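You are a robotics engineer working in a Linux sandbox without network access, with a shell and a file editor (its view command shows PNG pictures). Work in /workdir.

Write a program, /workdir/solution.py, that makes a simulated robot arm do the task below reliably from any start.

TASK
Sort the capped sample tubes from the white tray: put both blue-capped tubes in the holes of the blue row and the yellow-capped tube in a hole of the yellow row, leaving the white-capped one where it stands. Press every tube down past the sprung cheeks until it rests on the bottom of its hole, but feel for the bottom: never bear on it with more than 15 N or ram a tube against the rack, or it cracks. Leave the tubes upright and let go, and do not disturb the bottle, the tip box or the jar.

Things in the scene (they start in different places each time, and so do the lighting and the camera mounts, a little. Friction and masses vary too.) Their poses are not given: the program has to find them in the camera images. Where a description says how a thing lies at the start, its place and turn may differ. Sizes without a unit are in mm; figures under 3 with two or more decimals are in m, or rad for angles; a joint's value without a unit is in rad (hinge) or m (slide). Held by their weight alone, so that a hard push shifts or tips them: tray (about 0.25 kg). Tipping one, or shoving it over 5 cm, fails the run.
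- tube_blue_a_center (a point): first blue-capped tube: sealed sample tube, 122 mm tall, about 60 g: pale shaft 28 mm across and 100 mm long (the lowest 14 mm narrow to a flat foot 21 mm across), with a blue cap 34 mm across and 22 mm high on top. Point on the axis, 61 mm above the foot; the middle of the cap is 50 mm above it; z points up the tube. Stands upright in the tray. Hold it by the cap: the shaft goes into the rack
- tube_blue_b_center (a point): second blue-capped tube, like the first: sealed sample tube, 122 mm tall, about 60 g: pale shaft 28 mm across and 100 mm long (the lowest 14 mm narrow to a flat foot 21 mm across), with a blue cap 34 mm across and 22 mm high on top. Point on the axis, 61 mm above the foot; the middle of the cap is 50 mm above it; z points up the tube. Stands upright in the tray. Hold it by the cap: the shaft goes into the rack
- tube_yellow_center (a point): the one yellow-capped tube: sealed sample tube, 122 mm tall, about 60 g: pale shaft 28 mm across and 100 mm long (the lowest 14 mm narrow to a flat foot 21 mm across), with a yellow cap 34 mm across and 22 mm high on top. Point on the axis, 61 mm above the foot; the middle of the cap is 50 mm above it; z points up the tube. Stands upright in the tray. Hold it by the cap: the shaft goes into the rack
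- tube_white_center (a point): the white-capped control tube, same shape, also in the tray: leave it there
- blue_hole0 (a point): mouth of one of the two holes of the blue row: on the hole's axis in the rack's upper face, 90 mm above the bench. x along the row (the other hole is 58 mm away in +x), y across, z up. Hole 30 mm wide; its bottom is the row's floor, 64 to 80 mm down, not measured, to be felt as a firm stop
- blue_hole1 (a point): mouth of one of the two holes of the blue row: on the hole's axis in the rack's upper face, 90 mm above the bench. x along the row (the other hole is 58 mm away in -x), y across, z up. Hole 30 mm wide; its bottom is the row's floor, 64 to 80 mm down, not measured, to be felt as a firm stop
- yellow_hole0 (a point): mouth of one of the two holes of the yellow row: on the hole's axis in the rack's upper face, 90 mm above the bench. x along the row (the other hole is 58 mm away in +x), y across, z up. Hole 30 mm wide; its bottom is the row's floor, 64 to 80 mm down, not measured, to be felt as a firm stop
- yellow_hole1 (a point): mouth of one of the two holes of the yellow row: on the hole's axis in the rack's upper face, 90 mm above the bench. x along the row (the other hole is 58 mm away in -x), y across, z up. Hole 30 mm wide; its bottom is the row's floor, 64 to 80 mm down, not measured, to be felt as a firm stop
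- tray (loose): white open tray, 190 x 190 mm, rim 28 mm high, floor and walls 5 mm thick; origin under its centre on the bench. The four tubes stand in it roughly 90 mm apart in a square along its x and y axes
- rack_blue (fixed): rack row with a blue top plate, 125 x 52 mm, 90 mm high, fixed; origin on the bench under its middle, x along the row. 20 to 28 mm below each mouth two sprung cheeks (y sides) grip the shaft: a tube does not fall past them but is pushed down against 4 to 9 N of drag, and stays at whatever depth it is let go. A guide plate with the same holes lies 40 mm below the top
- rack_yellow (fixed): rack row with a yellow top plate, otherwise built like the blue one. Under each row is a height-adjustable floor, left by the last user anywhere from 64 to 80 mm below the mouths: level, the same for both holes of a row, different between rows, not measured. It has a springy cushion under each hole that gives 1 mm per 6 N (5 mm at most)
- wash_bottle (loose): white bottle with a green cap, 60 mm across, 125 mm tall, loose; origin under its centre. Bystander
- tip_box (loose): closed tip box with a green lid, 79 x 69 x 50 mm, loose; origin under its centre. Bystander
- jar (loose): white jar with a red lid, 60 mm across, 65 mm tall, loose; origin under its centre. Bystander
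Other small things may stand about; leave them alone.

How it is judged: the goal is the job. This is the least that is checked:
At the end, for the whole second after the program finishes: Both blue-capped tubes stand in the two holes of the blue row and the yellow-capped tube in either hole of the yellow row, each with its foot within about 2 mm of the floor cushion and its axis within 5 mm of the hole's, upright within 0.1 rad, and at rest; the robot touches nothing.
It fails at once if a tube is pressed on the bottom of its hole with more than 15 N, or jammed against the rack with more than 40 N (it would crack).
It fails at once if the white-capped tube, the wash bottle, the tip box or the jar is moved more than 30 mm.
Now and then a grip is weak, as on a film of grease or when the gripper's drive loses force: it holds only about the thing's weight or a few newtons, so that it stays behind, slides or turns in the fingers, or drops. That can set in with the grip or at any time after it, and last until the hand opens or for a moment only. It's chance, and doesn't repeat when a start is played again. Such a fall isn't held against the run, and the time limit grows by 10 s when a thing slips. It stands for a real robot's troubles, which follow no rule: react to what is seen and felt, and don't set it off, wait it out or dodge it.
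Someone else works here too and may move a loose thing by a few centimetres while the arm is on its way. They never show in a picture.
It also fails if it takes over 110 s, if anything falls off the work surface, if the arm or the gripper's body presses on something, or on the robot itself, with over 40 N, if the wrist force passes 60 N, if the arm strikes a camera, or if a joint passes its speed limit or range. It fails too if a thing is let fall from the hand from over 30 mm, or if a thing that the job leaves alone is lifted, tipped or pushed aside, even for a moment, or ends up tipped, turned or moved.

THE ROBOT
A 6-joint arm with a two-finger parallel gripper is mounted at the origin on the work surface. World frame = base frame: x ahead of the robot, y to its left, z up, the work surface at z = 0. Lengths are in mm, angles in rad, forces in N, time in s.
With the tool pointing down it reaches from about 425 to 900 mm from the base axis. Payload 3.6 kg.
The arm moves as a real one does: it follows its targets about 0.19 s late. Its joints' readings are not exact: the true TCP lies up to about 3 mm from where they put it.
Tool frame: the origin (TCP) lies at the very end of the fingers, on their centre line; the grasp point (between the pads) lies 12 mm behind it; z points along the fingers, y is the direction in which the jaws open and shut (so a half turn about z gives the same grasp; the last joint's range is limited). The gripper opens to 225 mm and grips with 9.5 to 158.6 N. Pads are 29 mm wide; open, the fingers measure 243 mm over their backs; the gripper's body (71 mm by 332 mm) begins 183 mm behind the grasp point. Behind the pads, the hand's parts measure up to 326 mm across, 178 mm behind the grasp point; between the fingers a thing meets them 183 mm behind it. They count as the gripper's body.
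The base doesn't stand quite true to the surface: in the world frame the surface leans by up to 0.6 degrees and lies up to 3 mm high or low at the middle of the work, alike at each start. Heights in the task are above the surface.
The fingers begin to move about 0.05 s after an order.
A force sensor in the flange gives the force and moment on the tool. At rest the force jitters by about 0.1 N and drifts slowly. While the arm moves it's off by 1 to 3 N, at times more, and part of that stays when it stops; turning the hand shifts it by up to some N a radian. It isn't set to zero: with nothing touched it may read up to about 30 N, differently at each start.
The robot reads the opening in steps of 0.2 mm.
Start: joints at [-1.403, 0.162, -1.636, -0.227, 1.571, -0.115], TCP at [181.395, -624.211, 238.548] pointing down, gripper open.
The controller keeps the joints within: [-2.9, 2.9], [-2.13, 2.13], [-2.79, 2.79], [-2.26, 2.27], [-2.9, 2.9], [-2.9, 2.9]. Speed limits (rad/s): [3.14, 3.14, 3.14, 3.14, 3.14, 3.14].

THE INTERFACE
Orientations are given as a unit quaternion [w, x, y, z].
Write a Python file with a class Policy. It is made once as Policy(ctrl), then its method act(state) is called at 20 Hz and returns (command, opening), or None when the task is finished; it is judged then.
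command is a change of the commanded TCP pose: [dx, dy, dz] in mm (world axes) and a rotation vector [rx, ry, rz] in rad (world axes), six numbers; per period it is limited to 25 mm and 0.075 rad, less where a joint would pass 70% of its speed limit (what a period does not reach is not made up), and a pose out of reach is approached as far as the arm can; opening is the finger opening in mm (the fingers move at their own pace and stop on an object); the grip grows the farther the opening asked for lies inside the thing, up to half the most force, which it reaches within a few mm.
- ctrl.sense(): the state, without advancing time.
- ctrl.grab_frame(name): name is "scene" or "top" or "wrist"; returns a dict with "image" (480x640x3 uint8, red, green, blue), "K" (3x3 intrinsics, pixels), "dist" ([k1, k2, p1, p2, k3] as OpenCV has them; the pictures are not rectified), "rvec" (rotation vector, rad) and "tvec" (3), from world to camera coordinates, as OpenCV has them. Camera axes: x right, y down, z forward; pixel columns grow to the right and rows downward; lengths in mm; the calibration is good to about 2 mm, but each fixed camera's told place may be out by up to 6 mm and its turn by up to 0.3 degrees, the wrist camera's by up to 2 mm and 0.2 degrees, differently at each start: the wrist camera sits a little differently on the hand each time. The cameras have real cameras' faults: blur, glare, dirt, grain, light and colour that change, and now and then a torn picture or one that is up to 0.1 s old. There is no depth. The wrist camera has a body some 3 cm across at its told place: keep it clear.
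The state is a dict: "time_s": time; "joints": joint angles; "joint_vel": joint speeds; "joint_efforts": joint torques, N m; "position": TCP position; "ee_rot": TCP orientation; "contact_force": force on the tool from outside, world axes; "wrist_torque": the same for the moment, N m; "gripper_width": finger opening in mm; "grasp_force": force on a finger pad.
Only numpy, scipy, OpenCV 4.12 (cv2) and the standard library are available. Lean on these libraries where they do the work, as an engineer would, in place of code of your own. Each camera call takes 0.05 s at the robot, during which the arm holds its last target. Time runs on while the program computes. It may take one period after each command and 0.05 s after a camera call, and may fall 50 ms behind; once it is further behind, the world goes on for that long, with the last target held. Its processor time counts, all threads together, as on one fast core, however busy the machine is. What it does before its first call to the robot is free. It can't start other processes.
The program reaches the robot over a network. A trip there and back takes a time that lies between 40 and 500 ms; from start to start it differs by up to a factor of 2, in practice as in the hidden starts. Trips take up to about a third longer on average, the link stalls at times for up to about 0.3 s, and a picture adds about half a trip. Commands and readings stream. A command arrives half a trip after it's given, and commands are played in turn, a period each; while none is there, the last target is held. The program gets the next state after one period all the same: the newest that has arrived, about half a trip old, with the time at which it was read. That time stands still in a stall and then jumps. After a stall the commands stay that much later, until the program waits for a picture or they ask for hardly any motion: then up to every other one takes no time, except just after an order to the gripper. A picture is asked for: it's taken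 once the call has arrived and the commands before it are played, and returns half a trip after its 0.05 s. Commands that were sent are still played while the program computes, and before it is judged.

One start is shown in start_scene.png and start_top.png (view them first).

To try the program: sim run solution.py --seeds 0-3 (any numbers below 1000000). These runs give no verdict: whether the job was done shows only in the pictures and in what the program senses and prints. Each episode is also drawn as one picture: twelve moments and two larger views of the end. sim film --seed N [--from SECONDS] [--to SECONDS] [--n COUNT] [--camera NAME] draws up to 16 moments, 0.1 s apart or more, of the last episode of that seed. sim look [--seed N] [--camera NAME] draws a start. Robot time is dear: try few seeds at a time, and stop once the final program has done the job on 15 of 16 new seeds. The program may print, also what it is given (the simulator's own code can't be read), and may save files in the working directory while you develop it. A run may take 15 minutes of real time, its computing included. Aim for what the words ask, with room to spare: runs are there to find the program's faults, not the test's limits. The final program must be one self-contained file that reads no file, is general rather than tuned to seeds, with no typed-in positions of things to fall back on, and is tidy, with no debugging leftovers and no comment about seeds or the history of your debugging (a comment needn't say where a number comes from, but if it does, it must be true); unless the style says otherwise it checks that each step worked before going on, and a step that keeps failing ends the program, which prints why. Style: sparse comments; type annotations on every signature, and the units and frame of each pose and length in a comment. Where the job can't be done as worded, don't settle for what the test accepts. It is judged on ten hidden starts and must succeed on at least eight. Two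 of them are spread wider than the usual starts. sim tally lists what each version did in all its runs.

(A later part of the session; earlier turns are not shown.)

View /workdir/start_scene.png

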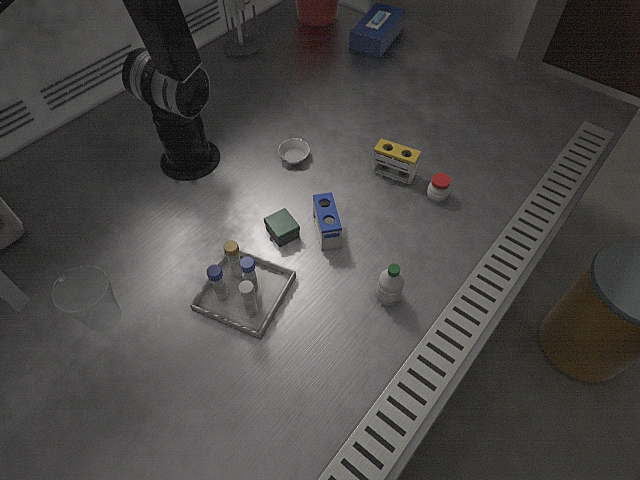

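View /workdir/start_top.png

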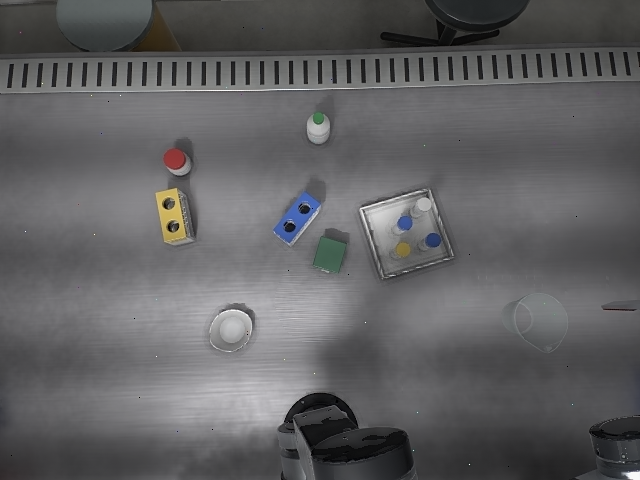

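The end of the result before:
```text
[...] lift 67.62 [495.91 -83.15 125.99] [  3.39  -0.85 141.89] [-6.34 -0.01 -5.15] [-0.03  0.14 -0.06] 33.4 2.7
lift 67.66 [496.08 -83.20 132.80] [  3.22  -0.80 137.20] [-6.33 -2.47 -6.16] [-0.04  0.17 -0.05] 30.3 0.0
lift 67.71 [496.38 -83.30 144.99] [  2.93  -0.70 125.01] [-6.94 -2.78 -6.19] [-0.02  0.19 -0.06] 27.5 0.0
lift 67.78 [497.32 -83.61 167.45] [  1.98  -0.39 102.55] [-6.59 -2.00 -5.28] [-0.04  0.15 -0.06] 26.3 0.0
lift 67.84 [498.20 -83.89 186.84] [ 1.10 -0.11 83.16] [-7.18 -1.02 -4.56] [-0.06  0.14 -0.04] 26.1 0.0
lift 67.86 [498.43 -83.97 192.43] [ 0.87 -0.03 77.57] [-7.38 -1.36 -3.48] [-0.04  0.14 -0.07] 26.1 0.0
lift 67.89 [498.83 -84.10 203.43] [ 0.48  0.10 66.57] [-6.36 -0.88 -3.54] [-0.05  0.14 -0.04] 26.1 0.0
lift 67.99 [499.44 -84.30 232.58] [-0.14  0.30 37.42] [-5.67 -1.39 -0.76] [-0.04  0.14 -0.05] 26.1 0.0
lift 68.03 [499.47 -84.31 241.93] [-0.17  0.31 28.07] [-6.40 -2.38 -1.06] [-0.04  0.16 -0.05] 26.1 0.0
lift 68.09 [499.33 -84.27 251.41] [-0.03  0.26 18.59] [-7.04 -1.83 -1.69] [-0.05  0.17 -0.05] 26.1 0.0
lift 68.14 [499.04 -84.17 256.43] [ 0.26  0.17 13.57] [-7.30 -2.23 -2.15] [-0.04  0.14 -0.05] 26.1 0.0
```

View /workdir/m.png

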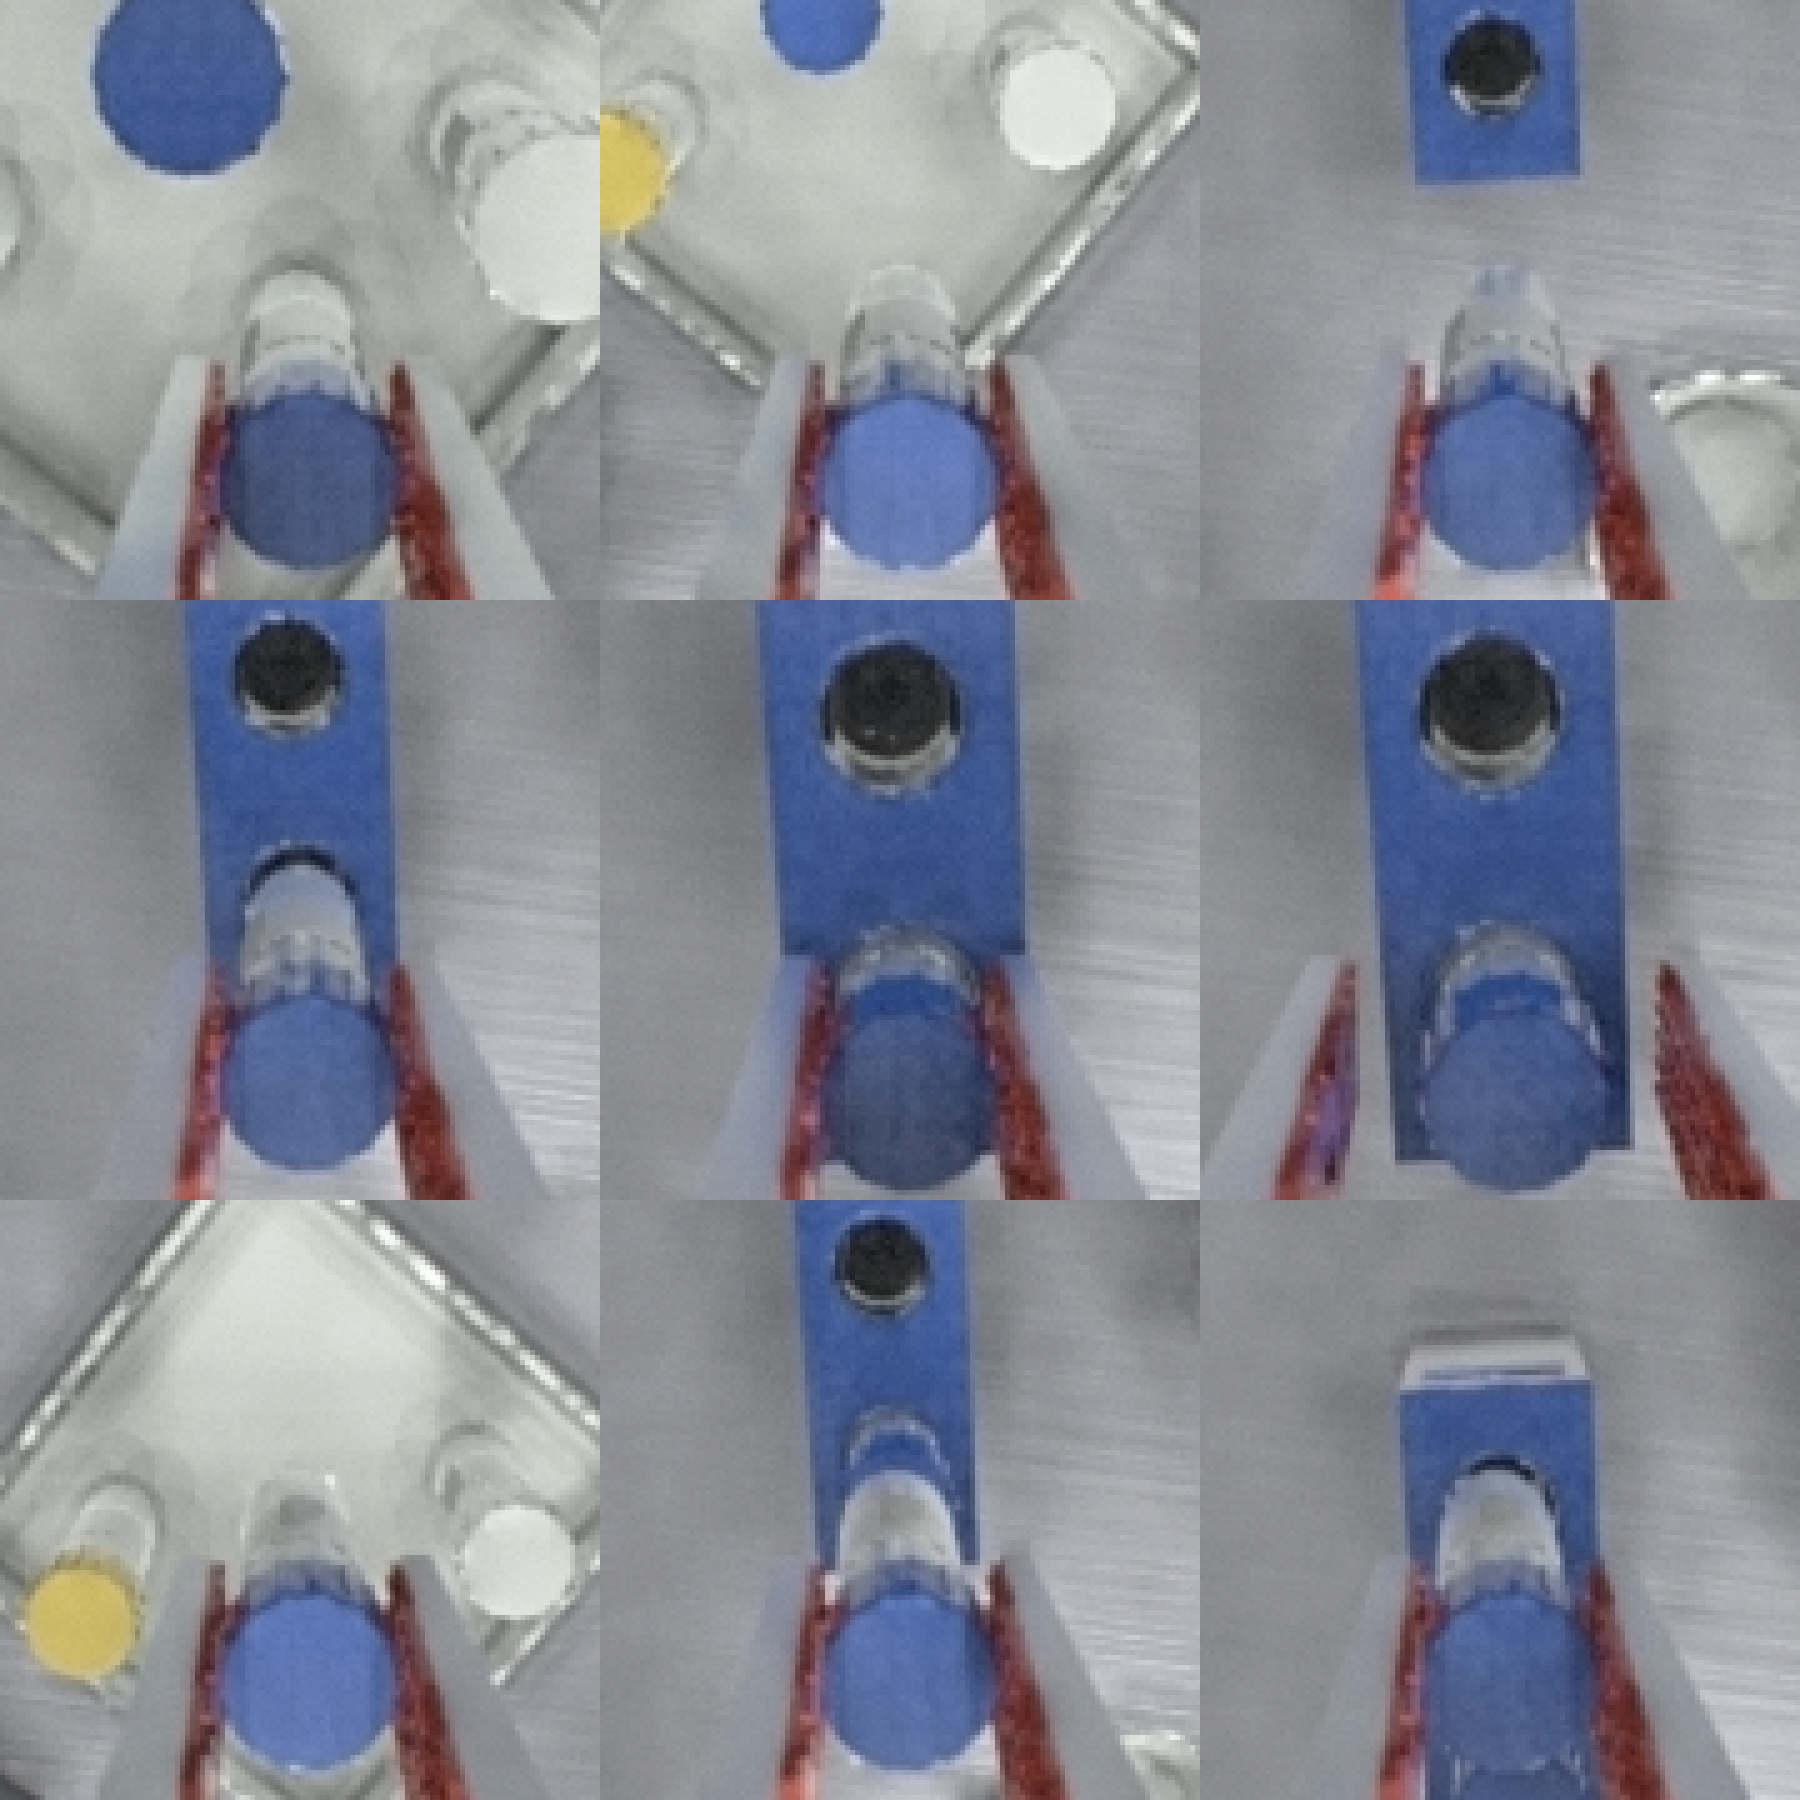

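```bash
cd /workdir; cat > part_vision.py <<'E'
"""Sort capped sample tubes from a tray into the rack rows of their colour.

Lengths are in mm, angles in rad, forces in N and times in s. Points are in the world (base)
frame unless a comment says tool frame (origin at the fingertips, z along the fingers, y across
the jaws, the wrist camera on the +x side).
"""
from __future__ import annotations

from dataclasses import dataclass, field
from typing import Any, Callable, Generator, Optional

import cv2
import numpy as np
from scipy.ndimage import gaussian_filter1d, map_coordinates, maximum_filter
from scipy.optimize import least_squares
from scipy.spatial.transform import Rotation

Array = np.ndarray
Command = tuple[Array, float]  # pose change [mm, rad; world axes] and finger opening [mm]
Steps = Generator[Command, None, Any]
Outline = Callable[[Array], tuple[Array, Array]]  # parameters -> edge points [mm], outward normals

UP = np.array([0.0, 0.0, 1.0])
PERIOD = 0.05  # s

# Sizes of things [mm]; heights are above the bench
TUBE_LENGTH, SHAFT_RADIUS, FOOT_RADIUS, TAPER_LENGTH = 122.0, 14.0, 10.5, 14.0
CAP_RADIUS, CAP_HEIGHT = 17.0, 22.0
TRAY_FLOOR = 5.0
STANDING_TOP = TRAY_FLOOR + TUBE_LENGTH
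RACK_HEIGHT, PLATE_HALF_LENGTH, PLATE_HALF_WIDTH = 90.0, 62.5, 26.0
HOLE_RADIUS, HOLE_OFFSET = 15.0, 29.0
PAD_HALF_WIDTH, FINGER_THICKNESS = 14.5, 9.0
SEARCH_AREA = np.array([[250.0, -600.0], [900.0, 600.0]])  # corners of the bench ahead, world xy [mm]


class Failure(Exception):
    """A step keeps failing, so the job ends."""


def heading(yaw: float) -> Array:
    """Level unit vector at yaw [rad] from world x."""
    return np.array([np.cos(yaw), np.sin(yaw), 0.0])


def unit(vectors: Array) -> Array:
    return vectors / np.linalg.norm(vectors, axis=-1, keepdims=True)


def around(point: Array, reach: float) -> Array:
    """Corners of the square within reach [mm] of a point, world xy [mm]."""
    return np.array([point[:2] - reach, point[:2] + reach])


# ---------------------------------------------------------------- seeing


class View:
    """A white-balanced picture with its calibration."""

    def __init__(self, frame: dict) -> None:
        self.intrinsics = np.asarray(frame["K"], float)
        self.distortion = np.ravel(frame["dist"]).astype(float)
        self.rotation = Rotation.from_rotvec(np.ravel(frame["rvec"]))  # world to camera
        self.centre = -self.rotation.inv().apply(np.ravel(frame["tvec"]))  # world [mm]
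        image = frame["image"].astype(np.float32)
        bench = np.median(image[:340:4, ::4].reshape(-1, 3), axis=0)
        red, green, blue = cv2.split(image * (100.0 / np.maximum(bench, 1.0)))
        self.grey = (red + green + blue) / 3
        self.paleness = np.minimum(np.minimum(red, green), blue)
        self.chroma = {"blue": blue - (red + green) / 2, "yellow": (red + green) / 2 - blue}
        self._channels = red, green, blue

    def tint(self, colour: str) -> Array:
        """How purely each pixel has the colour, whatever its brightness."""
        red, green, blue = (cv2.GaussianBlur(c, (0, 0), 1.0) for c in self._channels)
        excess = blue - np.maximum(red, green) if colour == "blue" else np.minimum(red, green) - blue
        return np.clip(excess / ((red + green + blue) / 3 + 30), 0.0, 0.25)

    def project(self, points: Array) -> Array:
        """Pixels of world points [mm]. Cheaper than cv2.projectPoints, which also forms Jacobians."""
        local = (points - self.centre) @ self.rotation.as_matrix().T
        xy = local[..., :2] / local[..., 2:]
        r2 = np.minimum((xy**2).sum(-1, keepdims=True), 1.7)
        k1, k2, p1, p2, k3 = self.distortion
        tangential = 2 * xy * (xy @ [p2, p1])[..., None] + r2 * [p2, p1]
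        distorted = xy * (1 + r2 * (k1 + r2 * (k2 + r2 * k3))) + tangential
        return distorted * np.diag(self.intrinsics)[:2] + self.intrinsics[:2, 2]

    def level_map(self, layer: Array, area: Array, height: float, step: float) -> tuple[Array, Array]:
        """A layer resampled on a level plane, and the world point [mm] of each cell."""
        x, y = np.mgrid[area[0, 0]:area[1, 0]:step, area[0, 1]:area[1, 1]:step]
        cells = np.stack([x, y, np.full_like(x, height)], axis=-1)
        return cv2.remap(layer, self.project(cells).astype(np.float32), None, cv2.INTER_LINEAR), cells

    def image_normals(self, points: Array, normals: Array) -> tuple[Array, Array]:
        """Pixels of outline points and the outward unit directions there in the picture."""
        pixels = self.project(points)
        along = unit(self.project(points + np.cross(normals, points - self.centre) / 500) - pixels)
        across = along[:, ::-1] * [-1, 1]
        outward = ((self.project(points + normals) - pixels) * across).sum(1, keepdims=True)
        return pixels, across * np.sign(outward)


def sample(layer: Array, pixels: Array) -> Array:
    return map_coordinates(layer, [pixels[..., 1], pixels[..., 0]], order=1, mode="nearest")


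def match(level: Array, template: Array) -> Array:
    """Correlation of a tint map with a template centred on each cell; faint patterns score low."""
    template = cv2.GaussianBlur(template.astype(np.float32), (0, 0), 0.7)
    padded = np.pad(level, len(template) // 2)
    dither = 0.02 * (np.indices(padded.shape).sum(0) % 2).astype(np.float32)
    return cv2.matchTemplate(padded + dither, template, cv2.TM_CCOEFF_NORMED)


def peaks(score: Array, cells: Array, least: float, spacing: int) -> list[Array]:
    """World points [mm] of the local maxima of a score map, best first."""
    found = (score == maximum_filter(score, spacing)) & (score > least)
    return list(cells[found][np.argsort(-score[found])])


def fit_outline(view: View, layer: Array, outline: Outline, guess: Array, spread: Array,
                reach: float = 5.0) -> tuple[Array, float]:
    """Fit an outline to where the layer falls off, searching reach [px] either way.

    Returns the parameters and the share of the outline that lies on an edge.
    """
    params = guess
    for span in (reach, 2.5, 2.0):
        pixels, normals = view.image_normals(*outline(params))
        offsets = np.arange(-span - 2, span + 2.01, 0.2)
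        rays = pixels[:, None] + normals[:, None] * offsets[:, None]
        side = (normals[:, ::-1] * [-1, 1])[:, None]
        profiles = sum(sample(layer, rays + k * side) for k in (-1, 0, 1))
        slopes = -gaussian_filter1d(profiles, 4, axis=1, order=1)[:, 10:-10]
        edges = pixels + normals * offsets[10:-10][slopes.argmax(1), None]
        strong = slopes.max(1) > 0.35 * np.percentile(slopes.max(1), 75)

        def misfit(p: Array) -> Array:
            return ((view.project(outline(p)[0]) - edges) * normals).sum(1)[strong]

        params = least_squares(lambda p: np.r_[misfit(p) / 0.4, (p - guess) / spread], params,
                               loss="cauchy", x_scale=spread, ftol=1e-4).x
    return params, float((np.abs(misfit(params)) < 0.8).sum() / len(strong))


def plate_outline(pose: Array) -> tuple[Array, Array]:
    """Edges of a rack's top plate at pose = world x, y [mm], yaw [rad]."""
    along, across = np.linspace(-56, 56, 24), np.linspace(-20, 20, 10)
    ring = np.exp(1j * np.linspace(0, 2 * np.pi, 20, endpoint=False))
    points = np.r_[along + 1j * PLATE_HALF_WIDTH, PLATE_HALF_LENGTH + 1j * across,
                   HOLE_OFFSET + HOLE_RADIUS * ring]
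    normals = np.r_[np.full(24, 1j), np.ones(10), -ring]
    points, normals = (np.r_[z, -z] * np.exp(1j * pose[2]) for z in (points, normals))
    return (np.c_[points.real + pose[0], points.imag + pose[1], np.full(len(points), RACK_HEIGHT)],
            np.c_[normals.real, normals.imag, np.zeros(len(points))])


def find_rack(view: View, colour: str, area: Array) -> tuple[Array, float]:
    """Best pose of a rack (world x, y [mm], yaw [rad]) and how well its plate matches."""
    step = 4.0  # mm
    level, cells = view.level_map(view.tint(colour), area, RACK_HEIGHT, step)
    x, y = np.mgrid[-20:21, -20:21] * step
    best, best_score = np.zeros(3), -1.0
    for yaw in np.linspace(-np.pi / 2, np.pi / 2, 24, endpoint=False):
        local = (x + 1j * y) * np.exp(-1j * yaw)
        u, v = np.abs(local.real), np.abs(local.imag)
        plate = (u < PLATE_HALF_LENGTH) & (v < PLATE_HALF_WIDTH) & (np.hypot(u - HOLE_OFFSET, v) > HOLE_RADIUS)
        _, score, _, (col, row) = cv2.minMaxLoc(match(level, plate))
        if score > best_score:
            best, best_score = np.r_[cells[row, col, :2], yaw], score
    return best, best_score


def find_caps(view: View, colour: str, area: Array, top: float = STANDING_TOP) -> list[Array]:
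    """Rough tops, world [mm], of the caps of one colour that stand at a height."""
    step = 3.0  # mm
    level, cells = view.level_map(view.tint(colour), area, top - 4, step)
    disc = np.hypot(*np.mgrid[-11:12, -11:12] * step) < CAP_RADIUS + 1
    return [p + 4 * UP for p in peaks(match(level, disc), cells, 0.75, 9)]


def find_round_tops(view: View, area: Array) -> list[Array]:
    """Tops, world [mm], of all standing caps, found by shape so that the white one is among them."""
    level, cells = view.level_map(view.grey, area, STANDING_TOP, 1.0)
    level = cv2.GaussianBlur(level, (0, 0), 1.0)
    gradient = np.stack(np.gradient(level), axis=-1)
    gradient /= np.linalg.norm(gradient, axis=-1, keepdims=True) + 0.7
    votes = np.zeros(level.shape)
    for angle in np.linspace(0, 2 * np.pi, 36, endpoint=False):
        ray = heading(angle)[:2]
        votes += np.roll((gradient @ ray) ** 2, -np.rint(CAP_RADIUS * ray).astype(int), axis=(0, 1)) / 36
    return peaks(votes, cells, 0.45, 41)


def fit_cap(view: View, colour: str, top: Array, shift: Array) -> tuple[Array, float]:
    """Refine a cap's top, world [mm], moving it only along the rows of shift.

    The rim's far side is used, because there the top face itself is the silhouette.
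    """
    away = top - view.centre
    sweep = np.pi if np.hypot(*away[:2]) < 0.08 * abs(away[2]) else 1.9
    normals = np.array([heading(np.arctan2(away[1], away[0]) + a) for a in np.linspace(-sweep, sweep, 30)])
    moved, share = fit_outline(view, view.chroma[colour], lambda p: (top + p @ shift + CAP_RADIUS * normals, normals),
                               np.zeros(len(shift)), np.full(len(shift), 20.0))
    return top + moved @ shift, share


def fit_foot(view: View, top: Array, expected: Array) -> tuple[Array, float]:
    """Foot, world [mm], of a held tube, whose pale shaft is seen against the rack."""
    forward = unit((view.centre - top) * [1, 1, 0])
    left = np.cross(UP, forward)
    angles = np.r_[np.linspace(-1.4, 1.4, 21), np.tile([-1.5, 1.5], 4)]
    normals = np.outer(np.cos(angles), forward) + np.outer(np.sin(angles), left)
    rise = np.r_[np.zeros(21), np.repeat([8, 16, 24, 32], 2)]

    def foot_at(offset: Array) -> Array:
        return top + TUBE_LENGTH * unit(expected + offset[0] * forward + offset[1] * left - top)

    def outline(offset: Array) -> tuple[Array, Array]:
        foot = foot_at(offset)
        axis = unit(top - foot)
        shoulder = foot + np.outer(TAPER_LENGTH + rise, axis) + SHAFT_RADIUS * normals
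        sole = foot + FOOT_RADIUS * normals
        taper_normals = normals * TAPER_LENGTH - axis * (SHAFT_RADIUS - FOOT_RADIUS)
        taper_seen = (((view.centre - sole) * taper_normals).sum(1) > 0) & (rise == 0)
        return np.where(taper_seen[:, None], sole, shoulder), normals

    def contrast(offset: Array) -> float:
        pixels, outward = view.image_normals(*outline(offset))
        inside, outside = (sample(view.paleness, pixels + k * outward) for k in (-1.2, 1.2))
        return float(np.tanh((inside - outside) / 25).mean())

    trials = [np.array([x, y]) for x in np.arange(-15, 24, 1.5) for y in np.arange(-4.5, 5, 1.5)]
    offset, share = fit_outline(view, view.paleness, outline, max(trials, key=contrast), np.full(2, 10.0), 2.5)
    return foot_at(offset), share
E
cat > t1.py <<'E'
from part_vision import *
import pickle,time
np.set_printoptions(precision=2,suppress=True,linewidth=200)
fr=pickle.load(open('d/p2_2.pkl','rb'))['frames']
XY=np.eye(3)[:2]
for i,f in enumerate(fr):
    if i==0: continue
    v=View(f); st=f['st']; Rt=Rotation.from_quat(st['ee_rot'],scalar_first=True); P=st['position']
    col='blue' if i<19 else 'yellow'; s='%d %s cam %s '%(i,f['tag'],Rt.inv().apply(v.centre-P))
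    t0=time.process_time()
    if f['tag'] in('open','closed','lifted','rack','mouth','down','released'):
        top,sh=fit_cap(v,col,P+26*UP,XY); s+='cap %s %.2f '%(Rt.inv().apply(top-P),sh)
        t3,sh=fit_cap(v,col,top,np.eye(3)); s+='3d %s '%(Rt.inv().apply(t3-P))
        if f['tag'] in('closed','lifted','rack','mouth'):
            ft,sh=fit_foot(v,top,top-122*UP); s+='foot %s %.2f'%(Rt.inv().apply(ft-P),sh)
    if f['tag'] in ('pre',): s+=str(np.array(find_round_tops(v,around(P,130)))[:,:2].tolist())
    print(s,'t %.3f'%(time.process_time()-t0))
for fn in('d/p1_0.pkl','d/p1_1.pkl'):
    for f in pickle.load(open(fn,'rb'))[2:6]:
        v=View(f); P=f['st']['position']; print(np.array(find_round_tops(v,around(P,170)))[:,:2].round().tolist(),[fit_cap(v,c,t,XY) for c in('blue','yellow') for t in find_caps(v,c,around(P,150))])
E
python3 t1.py
```

```text
1 pre cam [  95.66   -4.36 -294.35] [[549.20243500638, -141.616680444415], [482.20243500638003, -169.616680444415], [534.20243500638, -210.616680444415], [499.20243500638003, -86.61668044441501], [378.20243500638003, -147.616680444415], [436.20243500638003, -143.616680444415], [443.20243500638003, -196.616680444415]] t 0.020
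2 open cam [  95.69   -4.53 -293.44] cap [  0.04  -0.51 -26.  ] 1.00 3d [ -3.22  -0.33 -18.36]  t 0.019
3 closed cam [  95.49   -4.67 -292.86] cap [  0.06   1.43 -26.  ] 0.93 3d [ -1.98   1.61 -21.23] foot [-1.28  1.05 95.99] 0.62 t 0.054
4 lifted cam [  95.73   -4.5  -291.06] cap [  0.35   1.2  -26.  ] 0.97 3d [ -2.72   1.42 -18.85] foot [ 1.16  1.32 96.  ] 0.69 t 0.051
5 rack cam [  95.08   -4.4  -292.64] cap [ -0.72   1.61 -26.  ] 1.00 3d [ -3.83   1.76 -18.87] foot [-6.91  5.92 95.77] 0.52 t 0.057
6 mouth cam [  95.83   -4.83 -294.13] cap [  0.07   1.19 -26.  ] 1.00 3d [ -2.59   1.31 -19.84] foot [ 1.35  1.4  95.99] 1.00 t 0.051
7 down cam [  95.49   -4.67 -292.86] cap [ -4.02   1.52 -26.01] 0.87 3d [ -4.5    1.58 -24.93]  t 0.013
8 released cam [  95.49   -4.67 -292.86] cap [ -4.14   2.79 -26.  ] 0.53 3d [ 24.17   0.22 -90.09]  t 0.016
9 after cam [  95.76   -4.79 -290.8 ]  t 0.000
10 pre cam [  96.01   -4.41 -295.34] [[550.1137544960028, -141.7303016020038], [464.1137544960028, -51.730301602003806], [532.1137544960028, -210.7303016020038], [587.1137544960028, -162.7303016020038], [566.1137544960028, -208.7303016020038], [475.1137544960028, -188.7303016020038], [532.1137544960028, -73.7303016020038], [457.1137544960028, -126.7303016020038], [452.1137544960028, -203.7303016020038], [498.1137544960028, -86.7303016020038], [479.1137544960028, -117.7303016020038], [612.1137544960028, -128.7303016020038], [484.1137544960028, -157.7303016020038]] t 0.014
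11 open cam [  95.59   -4.4  -293.33] cap [ -0.03  -0.92 -26.  ] 0.93 3d [ -3.84  -0.72 -17.17]  t 0.014
12 closed cam [  95.49   -4.67 -292.86] cap [  0.     1.48 -26.  ] 0.87 3d [ -3.03   1.56 -19.02] foot [-1.21  0.62 95.99] 0.83 t 0.053
13 lifted cam [  95.62   -4.59 -291.79] cap [  0.34   1.43 -26.  ] 0.87 3d [ -3.63   1.57 -16.94] foot [ 0.17  0.31 95.99] 0.45 t 0.055
14 rack cam [  95.23   -4.41 -292.76] cap [ -0.34   1.65 -26.  ] 0.87 3d [ -4.6    2.06 -16.19] foot [-1.03  0.88 95.99] 1.00 t 0.050
15 mouth cam [  95.75   -4.9  -294.04] cap [ -6.89   1.42 -26.02] 0.27 3d [-16.72   1.57 -28.88] foot [ 1.07 -0.05 95.71] 1.00 t 0.057
16 down cam [  95.49   -4.67 -292.86] cap [ -4.06   1.1  -26.01] 0.43 3d [ -5.12   1.12 -24.44]  t 0.015
17 released cam [  95.49   -4.67 -292.86] cap [ -3.73  -2.31 -26.01] 0.33 3d [  6.53  -1.61 -48.6 ]  t 0.016
18 after cam [  95.72   -4.76 -290.99]  t 0.000
19 pre cam [  95.63   -4.57 -294.11] [[499.4877318238616, -85.75602025755], [386.4877318238616, -89.75602025755], [532.4877318238616, -211.75602025755], [547.4877318238616, -181.75602025755], [454.4877318238616, -147.75602025755], [514.4877318238616, -48.756020257550006], [457.4877318238616, -36.756020257550006], [467.4877318238616, -68.75602025755]] t 0.015
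20 open cam [  95.55   -4.38 -293.33] cap [  0.61   0.26 -26.  ] 0.73 3d [-7.19  0.13 -7.74]  t 0.014
21 closed cam [  95.49   -4.67 -292.85] cap [  0.55   0.7  -26.  ] 0.63 3d [  7.93  -0.99 -44.73] foot [-1.08  1.33 95.99] 0.97 t 0.055
22 lifted cam [  95.75   -4.45 -290.81] cap [-12.    -0.53 -26.  ] 0.30 3d [  4.93   1.54 -81.82] foot [-12.49   1.73  95.98] 0.38 t 0.062
23 rack cam [  95.07   -4.55 -293.08] cap [-12.37  -0.85 -26.01] 0.30 3d [  4.93   1.66 -80.22] foot [-20.86   1.3   95.68] 0.48 t 0.057
24 mouth cam [  96.05   -4.59 -294.85] cap [ -8.78  -0.07 -26.03] 0.40 3d [-18.74  -0.6   -6.87] foot [-4.2   2.88 95.85] 0.34 t 0.053
25 down cam [  95.49   -4.67 -292.86] cap [ -5.     1.56 -26.01] 0.43 3d [-24.72   0.27  19.89]  t 0.017
26 released cam [  95.49   -4.67 -292.86] cap [ -6.22  -4.29 -26.01] 0.20 3d [-17.75  -5.71   2.27]  t 0.018
27 after cam [  95.79   -4.63 -291.02]  t 0.000
[[529.0, -280.0], [480.0, -333.0], [592.0, -288.0], [571.0, -354.0], [571.0, -388.0], [560.0, -285.0], [593.0, -330.0], [464.0, -362.0], [511.0, -371.0], [565.0, -416.0], [544.0, -376.0], [498.0, -265.0], [566.0, -320.0], [535.0, -333.0]] [(array([ 479.91, -333.39,  127.  ]), 1.0), (array([ 528.66, -279.52,  127.  ]), 1.0), (array([ 570.29, -353.82,  127.  ]), 0.5666666666666667)]
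[[479.0, -334.0], [527.0, -280.0], [589.0, -289.0], [570.0, -354.0], [579.0, -387.0], [545.0, -379.0], [501.0, -307.0], [521.0, -363.0], [595.0, -338.0], [560.0, -291.0], [616.0, -271.0], [569.0, -321.0], [471.0, -365.0]] [(array([ 528.19, -279.16,  127.  ]), 1.0), (array([ 479.2 , -333.51,  127.  ]), 1.0), (array([ 569.36, -354.02,  127.  ]), 0.6666666666666666)]
[[478.0, -332.0], [591.0, -287.0], [568.0, -354.0], [484.0, -298.0], [563.0, -407.0], [551.0, -308.0], [460.0, -361.0], [579.0, -319.0], [477.0, -384.0], [504.0, -392.0], [526.0, -275.0], [530.0, -400.0], [549.0, -231.0], [521.0, -315.0], [494.0, -267.0], [478.0, -226.0], [431.0, -209.0], [452.0, -405.0]] [(array([ 477.88, -332.15,  127.  ]), 1.0), (array([ 526.71, -277.  ,  127.  ]), 0.5333333333333333), (array([ 567.74, -352.29,  127.  ]), 0.8666666666666667)]
[[528.0, -279.0], [479.0, -333.0], [570.0, -353.0], [592.0, -290.0], [580.0, -388.0], [464.0, -362.0], [498.0, -267.0], [516.0, -370.0], [573.0, -416.0], [560.0, -283.0], [597.0, -334.0], [616.0, -268.0], [502.0, -300.0], [537.0, -336.0]] [(array([ 528.93, -279.16,  127.  ]), 1.0), (array([ 479.88, -333.17,  127.  ]), 0.9666666666666667), (array([ 569.92, -353.82,  127.  ]), 0.6333333333333333)]
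[[614.0, -258.0], [519.0, -273.0], [562.0, -215.0], [578.0, -317.0], [553.0, -247.0], [596.0, -285.0], [584.0, -190.0], [589.0, -236.0], [526.0, -223.0], [617.0, -347.0], [511.0, -303.0], [649.0, -293.0], [669.0, -256.0]] [(array([ 614.32, -257.25,  127.  ]), 0.9), (array([ 561.16, -214.37,  127.  ]), 0.7), (array([ 579.04, -315.79,  127.  ]), 1.0)]
[[519.0, -273.0], [614.0, -257.0], [572.0, -247.0], [597.0, -184.0], [551.0, -275.0], [636.0, -232.0], [511.0, -307.0], [609.0, -288.0], [605.0, -225.0], [632.0, -323.0], [583.0, -362.0], [543.0, -128.0], [695.0, -230.0], [562.0, -217.0]] [(array([ 613.49, -257.34,  127.  ]), 0.8333333333333334)]
[[518.0, -270.0], [613.0, -256.0], [579.0, -314.0], [527.0, -301.0], [559.0, -210.0], [613.0, -142.0], [549.0, -279.0], [685.0, -146.0], [596.0, -287.0], [754.0, -122.0], [718.0, -157.0], [615.0, -188.0], [595.0, -215.0], [576.0, -249.0], [615.0, -346.0], [678.0, -253.0], [662.0, -279.0]] [(array([ 612.09, -254.95,  127.  ]), 0.8333333333333334), (array([ 558.69, -211.18,  127.  ]), 0.7666666666666667), (array([ 577.96, -313.3 ,  127.  ]), 0.9666666666666667)]
[[615.0, -257.0], [520.0, -272.0], [563.0, -216.0], [558.0, -248.0], [603.0, -288.0], [577.0, -317.0], [583.0, -179.0], [593.0, -233.0], [623.0, -341.0], [518.0, -303.0], [630.0, -230.0]] [(array([ 614.16, -256.97,  127.  ]), 0.9666666666666667), (array([ 560.38, -212.74,  127.  ]), 0.5), (array([ 578.52, -316.31,  127.  ]), 0.6333333333333333)]
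```

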